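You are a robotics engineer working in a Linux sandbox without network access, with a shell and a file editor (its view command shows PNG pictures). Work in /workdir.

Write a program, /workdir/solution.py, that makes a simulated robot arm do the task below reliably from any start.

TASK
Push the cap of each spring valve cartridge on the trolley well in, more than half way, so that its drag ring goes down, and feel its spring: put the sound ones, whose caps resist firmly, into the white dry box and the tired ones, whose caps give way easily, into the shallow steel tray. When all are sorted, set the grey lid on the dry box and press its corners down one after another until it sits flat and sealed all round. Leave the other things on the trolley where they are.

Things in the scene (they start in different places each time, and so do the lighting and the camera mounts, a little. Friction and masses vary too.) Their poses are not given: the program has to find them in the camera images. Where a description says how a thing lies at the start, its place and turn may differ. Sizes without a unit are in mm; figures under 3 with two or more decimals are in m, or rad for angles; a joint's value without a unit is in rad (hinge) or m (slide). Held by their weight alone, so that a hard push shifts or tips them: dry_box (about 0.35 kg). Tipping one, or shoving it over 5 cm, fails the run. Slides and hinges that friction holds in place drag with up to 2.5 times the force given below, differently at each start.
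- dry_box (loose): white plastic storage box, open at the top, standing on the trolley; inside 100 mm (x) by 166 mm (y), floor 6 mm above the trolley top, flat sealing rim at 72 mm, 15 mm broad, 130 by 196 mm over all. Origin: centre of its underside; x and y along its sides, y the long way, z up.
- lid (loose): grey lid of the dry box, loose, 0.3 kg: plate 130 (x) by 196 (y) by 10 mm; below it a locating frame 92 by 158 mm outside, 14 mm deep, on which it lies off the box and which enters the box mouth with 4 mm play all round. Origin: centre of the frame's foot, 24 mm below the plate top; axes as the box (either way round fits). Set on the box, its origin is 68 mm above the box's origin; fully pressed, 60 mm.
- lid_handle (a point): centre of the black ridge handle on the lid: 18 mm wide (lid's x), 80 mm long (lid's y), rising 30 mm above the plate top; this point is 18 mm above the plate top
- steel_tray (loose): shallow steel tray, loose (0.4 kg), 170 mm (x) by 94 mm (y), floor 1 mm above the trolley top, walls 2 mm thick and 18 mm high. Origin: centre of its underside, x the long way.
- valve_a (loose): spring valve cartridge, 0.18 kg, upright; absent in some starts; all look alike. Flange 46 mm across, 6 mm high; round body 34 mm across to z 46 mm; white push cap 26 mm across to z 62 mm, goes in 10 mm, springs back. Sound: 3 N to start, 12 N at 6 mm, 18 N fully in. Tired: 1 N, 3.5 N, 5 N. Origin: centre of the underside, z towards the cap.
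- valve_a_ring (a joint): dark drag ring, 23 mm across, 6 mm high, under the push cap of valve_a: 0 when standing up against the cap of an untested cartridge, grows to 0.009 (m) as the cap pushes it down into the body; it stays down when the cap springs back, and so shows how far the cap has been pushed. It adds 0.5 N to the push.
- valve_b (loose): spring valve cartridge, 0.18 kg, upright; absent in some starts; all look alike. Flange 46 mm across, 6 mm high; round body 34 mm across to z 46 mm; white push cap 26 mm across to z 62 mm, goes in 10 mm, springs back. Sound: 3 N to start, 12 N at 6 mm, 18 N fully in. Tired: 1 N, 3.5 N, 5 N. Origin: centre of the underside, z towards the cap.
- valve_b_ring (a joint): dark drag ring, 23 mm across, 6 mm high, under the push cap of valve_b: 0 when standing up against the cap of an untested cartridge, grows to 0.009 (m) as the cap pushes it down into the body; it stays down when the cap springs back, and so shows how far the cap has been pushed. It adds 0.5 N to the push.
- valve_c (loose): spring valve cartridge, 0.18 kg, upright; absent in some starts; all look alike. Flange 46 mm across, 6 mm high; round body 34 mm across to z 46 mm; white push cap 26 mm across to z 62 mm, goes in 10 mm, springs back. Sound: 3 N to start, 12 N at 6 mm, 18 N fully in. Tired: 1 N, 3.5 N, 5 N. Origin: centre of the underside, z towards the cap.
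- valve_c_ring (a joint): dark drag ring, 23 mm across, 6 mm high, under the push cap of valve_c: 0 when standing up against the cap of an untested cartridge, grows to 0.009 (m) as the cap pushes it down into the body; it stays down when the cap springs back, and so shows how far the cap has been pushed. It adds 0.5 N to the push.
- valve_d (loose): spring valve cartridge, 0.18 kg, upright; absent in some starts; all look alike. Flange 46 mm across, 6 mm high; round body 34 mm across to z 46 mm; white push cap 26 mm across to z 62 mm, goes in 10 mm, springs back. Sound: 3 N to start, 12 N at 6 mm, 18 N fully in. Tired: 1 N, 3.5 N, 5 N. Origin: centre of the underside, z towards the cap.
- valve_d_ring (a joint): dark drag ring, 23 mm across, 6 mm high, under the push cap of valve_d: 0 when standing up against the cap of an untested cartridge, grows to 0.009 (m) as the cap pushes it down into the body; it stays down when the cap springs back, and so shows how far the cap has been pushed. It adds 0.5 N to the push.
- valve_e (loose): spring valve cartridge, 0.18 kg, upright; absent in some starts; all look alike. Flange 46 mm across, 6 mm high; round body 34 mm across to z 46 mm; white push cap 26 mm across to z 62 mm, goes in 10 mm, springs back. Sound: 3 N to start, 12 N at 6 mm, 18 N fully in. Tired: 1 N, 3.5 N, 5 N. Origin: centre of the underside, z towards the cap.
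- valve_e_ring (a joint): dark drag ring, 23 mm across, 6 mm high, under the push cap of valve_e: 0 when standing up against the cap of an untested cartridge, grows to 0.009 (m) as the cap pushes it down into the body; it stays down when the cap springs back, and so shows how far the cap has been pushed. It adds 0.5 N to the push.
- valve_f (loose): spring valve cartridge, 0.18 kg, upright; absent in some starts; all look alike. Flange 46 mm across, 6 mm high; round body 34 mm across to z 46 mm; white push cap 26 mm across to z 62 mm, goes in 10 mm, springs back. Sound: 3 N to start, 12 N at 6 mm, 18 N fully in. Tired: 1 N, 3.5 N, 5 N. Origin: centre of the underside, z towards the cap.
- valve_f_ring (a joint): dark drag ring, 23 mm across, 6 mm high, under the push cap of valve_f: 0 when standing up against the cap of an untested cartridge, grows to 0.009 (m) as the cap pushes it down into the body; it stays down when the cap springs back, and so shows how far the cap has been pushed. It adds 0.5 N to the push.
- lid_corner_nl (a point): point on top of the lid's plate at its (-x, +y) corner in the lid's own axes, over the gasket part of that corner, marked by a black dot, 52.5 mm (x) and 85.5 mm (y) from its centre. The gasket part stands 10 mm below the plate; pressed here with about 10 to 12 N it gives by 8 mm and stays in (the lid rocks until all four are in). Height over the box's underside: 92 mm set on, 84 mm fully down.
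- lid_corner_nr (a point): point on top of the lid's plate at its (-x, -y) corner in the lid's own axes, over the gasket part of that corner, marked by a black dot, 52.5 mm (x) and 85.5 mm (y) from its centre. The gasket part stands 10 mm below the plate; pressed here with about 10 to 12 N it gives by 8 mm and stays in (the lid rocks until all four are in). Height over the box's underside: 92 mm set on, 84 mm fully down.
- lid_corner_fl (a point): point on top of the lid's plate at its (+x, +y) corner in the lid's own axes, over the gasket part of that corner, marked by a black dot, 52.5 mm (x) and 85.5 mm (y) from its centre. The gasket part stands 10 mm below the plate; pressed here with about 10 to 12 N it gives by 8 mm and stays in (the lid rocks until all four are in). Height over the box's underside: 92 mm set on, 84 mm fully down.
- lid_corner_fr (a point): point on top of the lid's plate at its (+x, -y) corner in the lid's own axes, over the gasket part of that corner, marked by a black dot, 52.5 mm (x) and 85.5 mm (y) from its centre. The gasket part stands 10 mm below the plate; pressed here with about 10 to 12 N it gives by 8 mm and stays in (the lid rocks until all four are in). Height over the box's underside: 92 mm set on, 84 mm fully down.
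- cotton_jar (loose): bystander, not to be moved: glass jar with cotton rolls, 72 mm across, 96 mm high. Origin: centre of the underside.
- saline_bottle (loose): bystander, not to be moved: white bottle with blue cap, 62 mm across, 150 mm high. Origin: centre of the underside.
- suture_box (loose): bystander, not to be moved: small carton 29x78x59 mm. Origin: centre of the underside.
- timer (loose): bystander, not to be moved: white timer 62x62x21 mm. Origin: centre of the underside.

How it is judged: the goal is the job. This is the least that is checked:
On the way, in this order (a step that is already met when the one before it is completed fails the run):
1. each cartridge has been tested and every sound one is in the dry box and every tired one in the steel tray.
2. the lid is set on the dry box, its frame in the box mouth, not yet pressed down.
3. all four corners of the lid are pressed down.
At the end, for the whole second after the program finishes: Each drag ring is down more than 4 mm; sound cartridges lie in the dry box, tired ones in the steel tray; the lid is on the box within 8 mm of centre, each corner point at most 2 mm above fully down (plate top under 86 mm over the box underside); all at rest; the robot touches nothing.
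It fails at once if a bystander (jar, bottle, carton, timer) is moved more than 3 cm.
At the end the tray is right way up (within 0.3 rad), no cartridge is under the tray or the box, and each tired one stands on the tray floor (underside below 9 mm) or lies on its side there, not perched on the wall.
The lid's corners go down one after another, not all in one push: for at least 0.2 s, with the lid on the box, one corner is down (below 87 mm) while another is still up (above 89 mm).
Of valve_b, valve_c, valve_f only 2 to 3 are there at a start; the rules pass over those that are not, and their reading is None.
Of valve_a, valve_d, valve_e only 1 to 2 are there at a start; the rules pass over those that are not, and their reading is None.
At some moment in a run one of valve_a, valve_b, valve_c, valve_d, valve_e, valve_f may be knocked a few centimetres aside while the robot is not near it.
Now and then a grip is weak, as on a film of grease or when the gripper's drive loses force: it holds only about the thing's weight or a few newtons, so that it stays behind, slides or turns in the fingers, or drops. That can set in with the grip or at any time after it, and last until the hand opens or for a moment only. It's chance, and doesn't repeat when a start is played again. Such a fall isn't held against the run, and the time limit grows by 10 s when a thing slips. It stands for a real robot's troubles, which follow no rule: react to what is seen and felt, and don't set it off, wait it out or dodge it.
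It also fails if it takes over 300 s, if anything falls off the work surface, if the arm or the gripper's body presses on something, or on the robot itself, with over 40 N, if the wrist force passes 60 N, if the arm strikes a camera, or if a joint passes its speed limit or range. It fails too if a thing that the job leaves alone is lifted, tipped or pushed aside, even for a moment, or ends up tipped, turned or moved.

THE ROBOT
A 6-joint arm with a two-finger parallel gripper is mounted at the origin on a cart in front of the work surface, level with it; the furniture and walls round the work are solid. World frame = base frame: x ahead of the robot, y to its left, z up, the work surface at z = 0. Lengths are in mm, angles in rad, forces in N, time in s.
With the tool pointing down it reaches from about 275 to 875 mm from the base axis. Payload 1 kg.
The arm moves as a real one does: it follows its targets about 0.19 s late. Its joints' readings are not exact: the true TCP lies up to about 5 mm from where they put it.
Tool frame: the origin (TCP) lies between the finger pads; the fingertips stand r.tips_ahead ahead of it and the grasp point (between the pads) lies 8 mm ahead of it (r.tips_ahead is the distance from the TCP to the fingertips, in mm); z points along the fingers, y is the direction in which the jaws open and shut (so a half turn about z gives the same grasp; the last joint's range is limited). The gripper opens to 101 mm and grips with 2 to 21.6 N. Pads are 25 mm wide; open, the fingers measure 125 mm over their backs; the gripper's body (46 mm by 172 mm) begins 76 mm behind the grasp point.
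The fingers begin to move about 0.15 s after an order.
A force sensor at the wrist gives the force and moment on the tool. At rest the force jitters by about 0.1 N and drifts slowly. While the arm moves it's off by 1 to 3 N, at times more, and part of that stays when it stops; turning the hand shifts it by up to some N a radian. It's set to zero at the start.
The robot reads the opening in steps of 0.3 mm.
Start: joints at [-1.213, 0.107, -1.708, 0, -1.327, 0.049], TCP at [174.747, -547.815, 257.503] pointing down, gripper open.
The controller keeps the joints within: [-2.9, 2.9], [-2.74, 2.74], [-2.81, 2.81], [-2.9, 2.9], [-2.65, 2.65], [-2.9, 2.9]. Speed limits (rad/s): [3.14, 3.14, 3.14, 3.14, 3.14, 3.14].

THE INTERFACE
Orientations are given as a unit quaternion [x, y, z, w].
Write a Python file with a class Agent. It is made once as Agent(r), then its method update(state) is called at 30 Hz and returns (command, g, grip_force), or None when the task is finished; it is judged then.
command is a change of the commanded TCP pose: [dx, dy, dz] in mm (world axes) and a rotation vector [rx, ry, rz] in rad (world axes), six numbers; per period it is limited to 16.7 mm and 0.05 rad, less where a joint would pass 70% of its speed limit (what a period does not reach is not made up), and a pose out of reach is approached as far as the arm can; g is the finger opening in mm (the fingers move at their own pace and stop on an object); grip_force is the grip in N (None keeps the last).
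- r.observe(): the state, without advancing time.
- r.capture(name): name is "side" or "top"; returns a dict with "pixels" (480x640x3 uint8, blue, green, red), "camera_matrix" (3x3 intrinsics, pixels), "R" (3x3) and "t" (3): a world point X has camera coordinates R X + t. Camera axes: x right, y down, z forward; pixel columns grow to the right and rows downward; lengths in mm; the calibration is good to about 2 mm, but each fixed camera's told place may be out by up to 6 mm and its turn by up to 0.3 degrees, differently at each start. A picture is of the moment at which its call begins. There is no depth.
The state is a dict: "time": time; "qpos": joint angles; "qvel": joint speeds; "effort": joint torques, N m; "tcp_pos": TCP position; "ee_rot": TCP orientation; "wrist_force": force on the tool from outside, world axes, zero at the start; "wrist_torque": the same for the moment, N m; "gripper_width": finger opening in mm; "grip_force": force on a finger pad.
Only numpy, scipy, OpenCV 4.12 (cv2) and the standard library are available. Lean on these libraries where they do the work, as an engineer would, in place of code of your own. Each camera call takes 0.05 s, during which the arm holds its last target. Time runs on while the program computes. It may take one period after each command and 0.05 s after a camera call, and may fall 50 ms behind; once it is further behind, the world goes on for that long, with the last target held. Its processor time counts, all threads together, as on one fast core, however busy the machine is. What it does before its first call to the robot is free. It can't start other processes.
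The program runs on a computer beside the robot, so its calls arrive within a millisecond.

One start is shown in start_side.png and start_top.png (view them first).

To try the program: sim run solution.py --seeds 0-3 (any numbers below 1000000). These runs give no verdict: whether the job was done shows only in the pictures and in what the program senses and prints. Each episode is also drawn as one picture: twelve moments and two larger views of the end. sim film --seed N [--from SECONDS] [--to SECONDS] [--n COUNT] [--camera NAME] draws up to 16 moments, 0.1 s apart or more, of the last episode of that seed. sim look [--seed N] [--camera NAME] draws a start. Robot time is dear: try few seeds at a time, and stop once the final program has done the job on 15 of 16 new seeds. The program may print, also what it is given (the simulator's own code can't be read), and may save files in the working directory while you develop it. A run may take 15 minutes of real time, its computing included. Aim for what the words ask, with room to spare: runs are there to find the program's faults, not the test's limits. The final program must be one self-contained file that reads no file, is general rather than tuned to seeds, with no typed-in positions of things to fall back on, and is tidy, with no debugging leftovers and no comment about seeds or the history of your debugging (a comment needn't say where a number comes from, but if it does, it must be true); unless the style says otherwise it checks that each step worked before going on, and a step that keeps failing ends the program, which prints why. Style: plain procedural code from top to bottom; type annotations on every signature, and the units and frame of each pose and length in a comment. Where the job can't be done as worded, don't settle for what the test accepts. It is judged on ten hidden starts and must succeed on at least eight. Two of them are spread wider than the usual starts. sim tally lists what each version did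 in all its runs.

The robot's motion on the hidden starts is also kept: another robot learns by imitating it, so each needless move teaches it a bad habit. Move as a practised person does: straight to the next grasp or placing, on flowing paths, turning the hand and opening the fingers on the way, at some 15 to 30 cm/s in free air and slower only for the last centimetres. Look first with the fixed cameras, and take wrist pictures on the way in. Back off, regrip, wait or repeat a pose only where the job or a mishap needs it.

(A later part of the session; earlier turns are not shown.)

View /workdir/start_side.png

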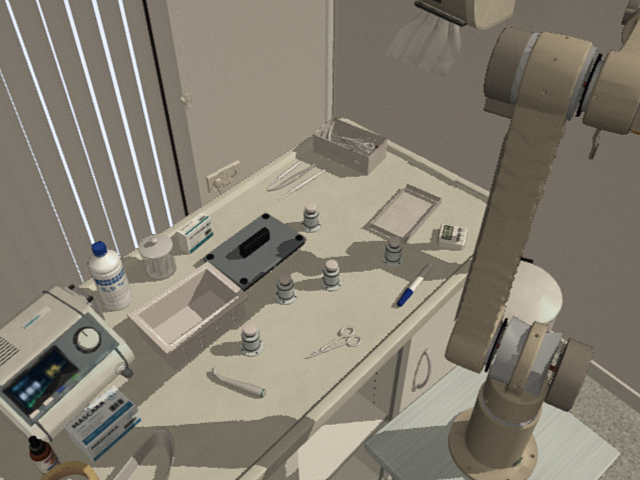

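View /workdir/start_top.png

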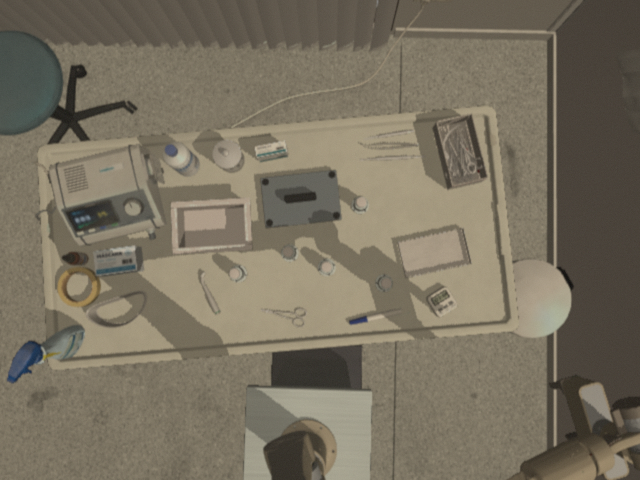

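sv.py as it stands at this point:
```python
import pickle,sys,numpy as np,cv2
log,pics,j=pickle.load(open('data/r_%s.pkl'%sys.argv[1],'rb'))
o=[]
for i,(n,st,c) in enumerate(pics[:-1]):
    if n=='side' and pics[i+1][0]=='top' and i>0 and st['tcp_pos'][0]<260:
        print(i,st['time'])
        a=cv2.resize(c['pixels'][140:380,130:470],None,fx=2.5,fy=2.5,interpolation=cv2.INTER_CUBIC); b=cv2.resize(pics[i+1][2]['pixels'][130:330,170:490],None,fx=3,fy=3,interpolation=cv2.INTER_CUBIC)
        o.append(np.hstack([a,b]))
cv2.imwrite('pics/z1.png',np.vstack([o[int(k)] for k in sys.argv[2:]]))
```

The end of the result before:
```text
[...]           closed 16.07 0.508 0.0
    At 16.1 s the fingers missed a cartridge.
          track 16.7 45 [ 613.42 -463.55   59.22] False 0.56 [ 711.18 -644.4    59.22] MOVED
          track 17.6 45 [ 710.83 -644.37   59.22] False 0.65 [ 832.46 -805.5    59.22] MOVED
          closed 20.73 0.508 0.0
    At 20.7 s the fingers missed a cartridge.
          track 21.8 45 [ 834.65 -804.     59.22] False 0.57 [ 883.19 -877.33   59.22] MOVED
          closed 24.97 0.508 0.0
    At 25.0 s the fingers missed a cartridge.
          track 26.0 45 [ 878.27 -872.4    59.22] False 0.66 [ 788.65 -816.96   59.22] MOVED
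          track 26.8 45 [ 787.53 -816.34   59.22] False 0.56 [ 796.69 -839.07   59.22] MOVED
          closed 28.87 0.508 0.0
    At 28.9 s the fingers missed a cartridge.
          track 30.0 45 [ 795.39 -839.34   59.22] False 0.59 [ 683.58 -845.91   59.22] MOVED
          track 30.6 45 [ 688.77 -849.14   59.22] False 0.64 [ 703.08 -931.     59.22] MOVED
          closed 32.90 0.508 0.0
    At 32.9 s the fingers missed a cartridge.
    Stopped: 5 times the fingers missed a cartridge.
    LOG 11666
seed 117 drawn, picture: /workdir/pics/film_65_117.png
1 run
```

```bash
cd /workdir && python3 sv.py 11666 0 1; cp data/r_11666.pkl data/r_s117b.pkl; ls *.py
```

View /workdir/pics/z1.png

```text
4 8.8583
7 10.875
cap.py
common.py
dev.py
devdrop.py
e.py
ed.py
ex1.py
lg.py
pk.py
sv.py
t1.py
t2.py
t3.py
t4.py
t5.py
t6.py
vis.py
work.py
work_b4.py
```

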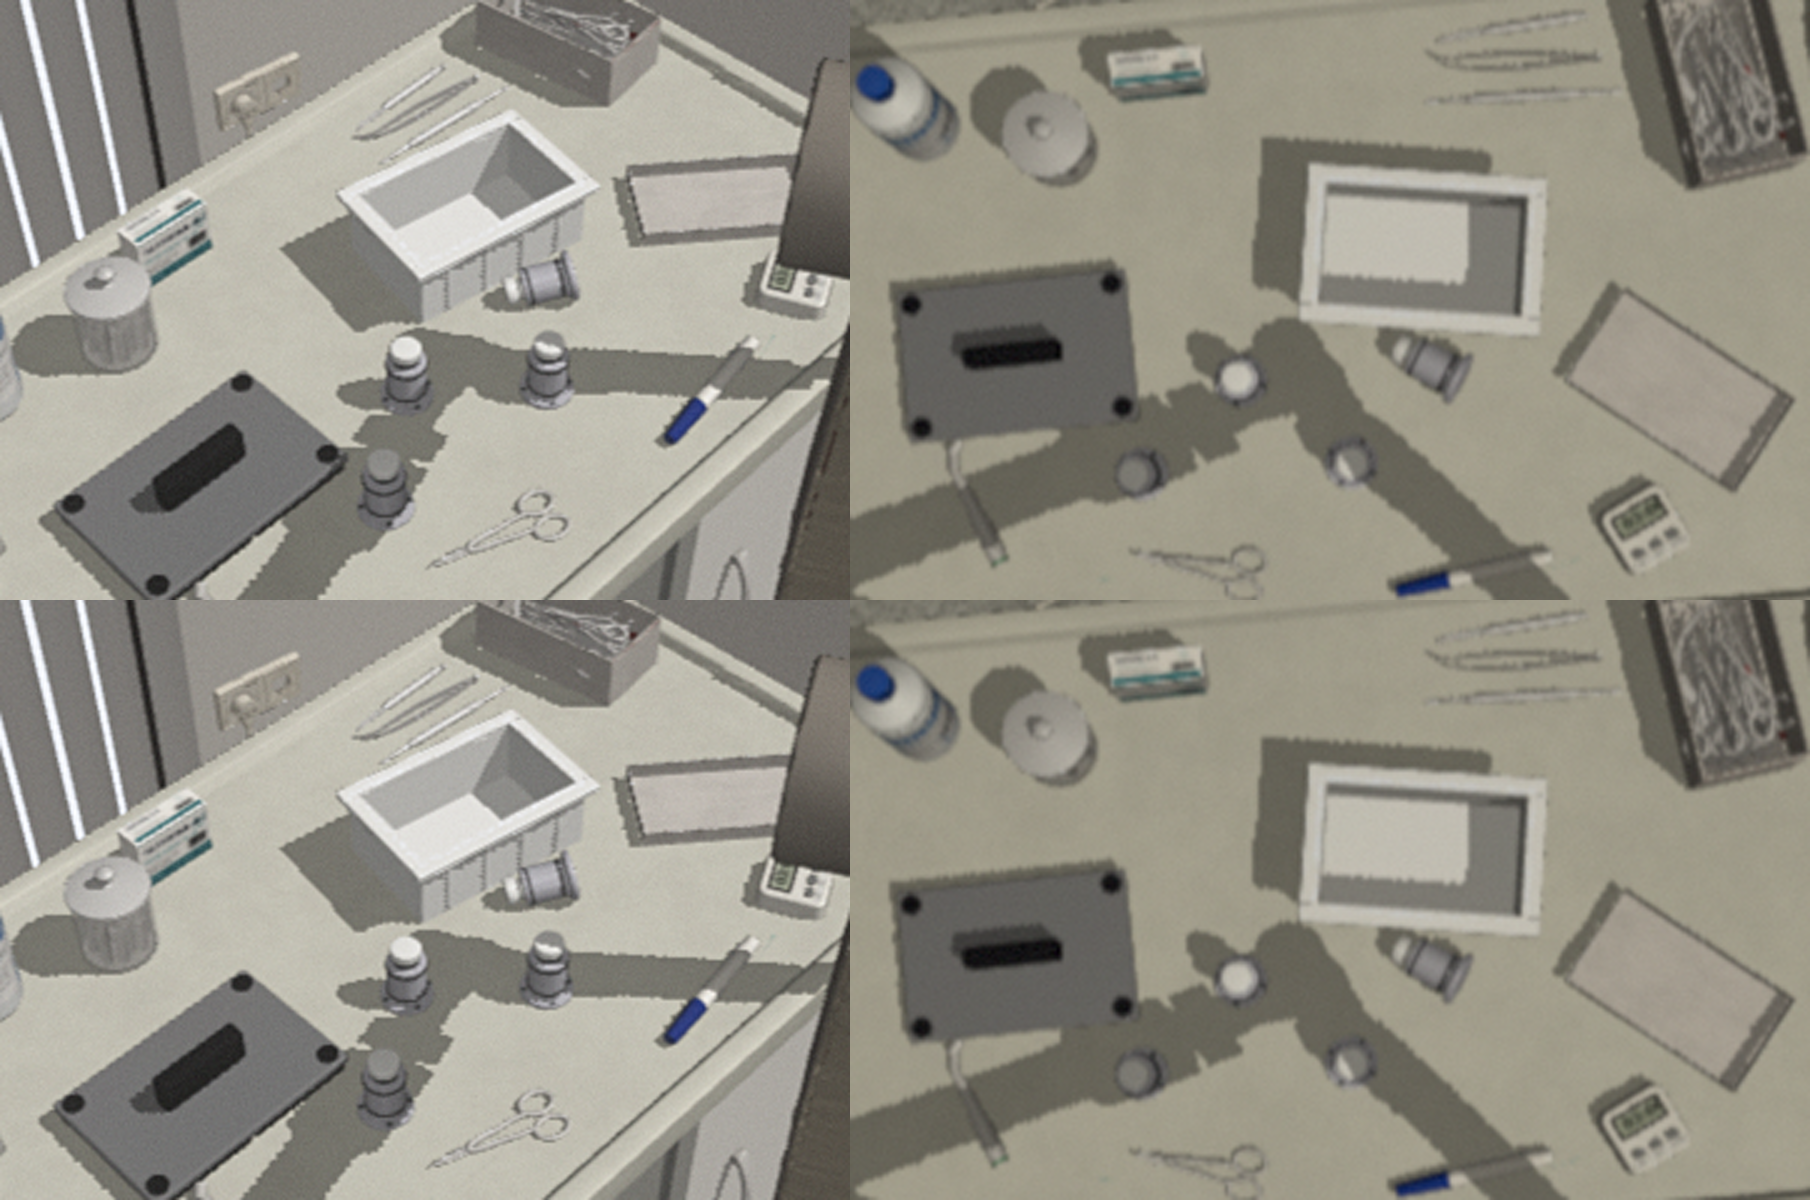

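```bash
cd /workdir && cat t6.py t5.py dev.py; ls data | head -80
```

```text
import pickle
src=open('work.py').read().replace("paint * (0.5 + 0.5 * lit)","paint * np.minimum(1,Q[0] + Q[1] * lit)").replace("paint * (0.9 + 0.1 * lit)","paint * (Q[2] + (1-Q[2]) * lit)")
exec(src)
np.set_printoptions(precision=2,suppress=True,linewidth=200)
log,pics,j=pickle.load(open('data/r_fb703.pkl','rb'))
V=lambda i:[make_view(pics[i+k][2],j['mends'][n]) for k,n in enumerate(('side','top'))]
C=[(V(4),np.array([398,-2,20.]),np.pi),(V(24),np.array([383.5,48,20]),np.pi+.2),(V(33),np.array([577,200,21.]),-2.2)]
def ev(q):
    global VALVE_STACK,Q
    Q=q[:3]
    VALVE_STACK=[(23,0,q[3],.85),(17,5,46,.85),(q[4],q[5],q[5]+q[6],q[7]),(q[4],q[8],q[8]+q[6],q[7]),(q[9],46,q[11],q[10]),(13,q[11],62,1.)]
    return np.array([[fit_valve(v,m,valve_axis(h,-.15),3)[1] for v in vs] for vs,m,h in C])
q=np.array([.5,.5,.9,5,17.3,10,3,.2,38,9,.5,52]); print(ev(q).ravel())
for it in range(3):
  for i in range(3):
    hs=C[i][2]+np.linspace(-.3,.3,13); sc=[]
    for h in hs: C[i]=C[i][:2]+(h,); sc.append(ev(q)[i].sum())
    C[i]=C[i][:2]+(hs[np.argmax(sc)],)
  for k,r in enumerate([.2,.4,.1,1.5,.4,2,1,.2,2,2,.3,1.5]):
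    xs=q[k]+np.linspace(-r,r,5); q[k]=xs[np.argmax([ev(np.r_[q[:k],x,q[k+1:]]).mean() for x in xs])]
  print(q,ev(q).ravel())
o=[]
for vs,m,h in C:
  for v in vs:
    a=valve_axis(h,-.15); mm,_=fit_valve(v,m,a,3); L,M=draw_valve(v,mm,a)
    I=highpass(cv2.getRectSubPix(v['grey'],(41,41),tuple(project(v,mm))))
    o.append(np.vstack([np.clip(x/x.std()*25+128,0,255) for x in (I,L[0])]))
cv2.imwrite('pics/z2.png',cv2.resize(np.hstack(o),None,fx=7,fy=7,interpolation=cv2.INTER_NEAREST))
import pickle,time
exec(open('work.py').read())
np.set_printoptions(precision=1,suppress=True,linewidth=200)
log,pics,j=pickle.load(open('data/r_f9e6f.pkl','rb'))
o=[]
for n,st,c in pics[2:]:
    t0=time.process_time(); v=make_view(c,np.zeros(6)); t1=time.process_time(); sh,sc=find_hand(v,st); print(st['tcp_pos'],sh,sc,t1-t0,time.process_time()-t1)
    u=project(v,st['tcp_pos']+50*UP).astype(int)-60
    im=cv2.resize(c['pixels'][u[1]:u[1]+120,u[0]:u[0]+120],None,fx=5,fy=5,interpolation=cv2.INTER_CUBIC)
    for h in hand_outlines(v,st): cv2.polylines(im,[np.rint((h+sh-u)*5+2).astype(int)],True,(0,0,255))
    o.append(im)
cv2.imwrite('pics/z2.png',np.hstack(o))
for st,c in pickle.load(open('data/ex1.pkl','rb'))[1]: print(st['tcp_pos'],find_hand(make_view(c['side'],np.zeros(6)),st))
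import pickle, hashlib, traceback, numpy as np
G={}
exec(compile(open('/workdir/work.py').read(),'work.py','exec'),G)
np.set_printoptions(precision=2,suppress=True,linewidth=200)
class Rec:
    def __init__(s,r): s.r=r; s.tips_ahead=r.tips_ahead; s.pics=[]
    def observe(s): return s.r.observe()
    def capture(s,n):
        st=s.r.observe(); c=s.r.capture(n); s.pics.append((n,st,c)); return c
class Agent:
    def __init__(s,r): s.r=Rec(r); s.a=G['Agent'](s.r); s.log=[]
    def update(s,st):
        try: c=s.a.update(st)
        except Exception: print(traceback.format_exc()); c=None
        j=s.a.job
        weak=j.get('opening')==0 and 12<st['gripper_width']<36 and st['grip_force']<12 and s.log and abs(s.log[-1][0]['gripper_width']-st['gripper_width'])<.4
        if weak and not getattr(s,'weak',0): print('   WEAK %.2f'%st['time'],st['grip_force'])
        s.weak=weak
        s.log.append((st,j.get('target'),j.get('yaw'),j.get('opening')))
        if c is None:
            name=hashlib.md5(s.r.pics[0][2]['t'].tobytes()).hexdigest()[:5]
            print('LOG',name)
            pickle.dump((s.log,s.r.pics,{k:v for k,v in j.items() if k!='robot'}),open('/workdir/data/r_%s.pkl'%name,'wb'))
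        return c
c_1799220009102041553.pkl
c_1799220009127516361.pkl
c_1799220034162298067.pkl
c_1799220035247955774.pkl
c_1799220037395962570.pkl
c_1799220037760382201.pkl
c_1799220043933254786.pkl
c_1799220047121724147.pkl
c_1799220048403049353.pkl
c_1799220051892077679.pkl
c_1799220052683335805.pkl
c_1799220056892221625.pkl
c_1799222317829246902.pkl
c_1799222318343747160.pkl
c_1799222318375360843.pkl
c_1799222318791343730.pkl
c_1799222322267760667.pkl
c_1799222323016086662.pkl
c_1799222323632122633.pkl
c_1799222324751545623.pkl
c_1799222326633809829.pkl
c_1799222327779180839.pkl
c_1799222328354751400.pkl
c_1799222329611613739.pkl
c_1799222331254028534.pkl
c_1799222332535143000.pkl
c_1799222333591693256.pkl
c_1799222334077101993.pkl
c_1799222335719279028.pkl
c_1799222337380071356.pkl
c_1799222338273725255.pkl
c_1799222338728806660.pkl
c_1799222340865907029.pkl
c_1799222341838108134.pkl
c_1799222342712912490.pkl
c_1799222343623395361.pkl
ex1.pkl
r_11666.pkl
r_11700.pkl
r_1cc24.pkl
r_24ef1.pkl
r_29206.pkl
r_2f76a.pkl
r_33991.pkl
r_37dd2.pkl
r_6f6fd.pkl
r_765c2.pkl
r_88e88.pkl
r_9eded.pkl
r_df259.pkl
r_f3c48.pkl
r_f49bd.pkl
r_f57d3.pkl
r_f9e6f.pkl
r_fb703.pkl
r_s117b.pkl
res.pkl
```

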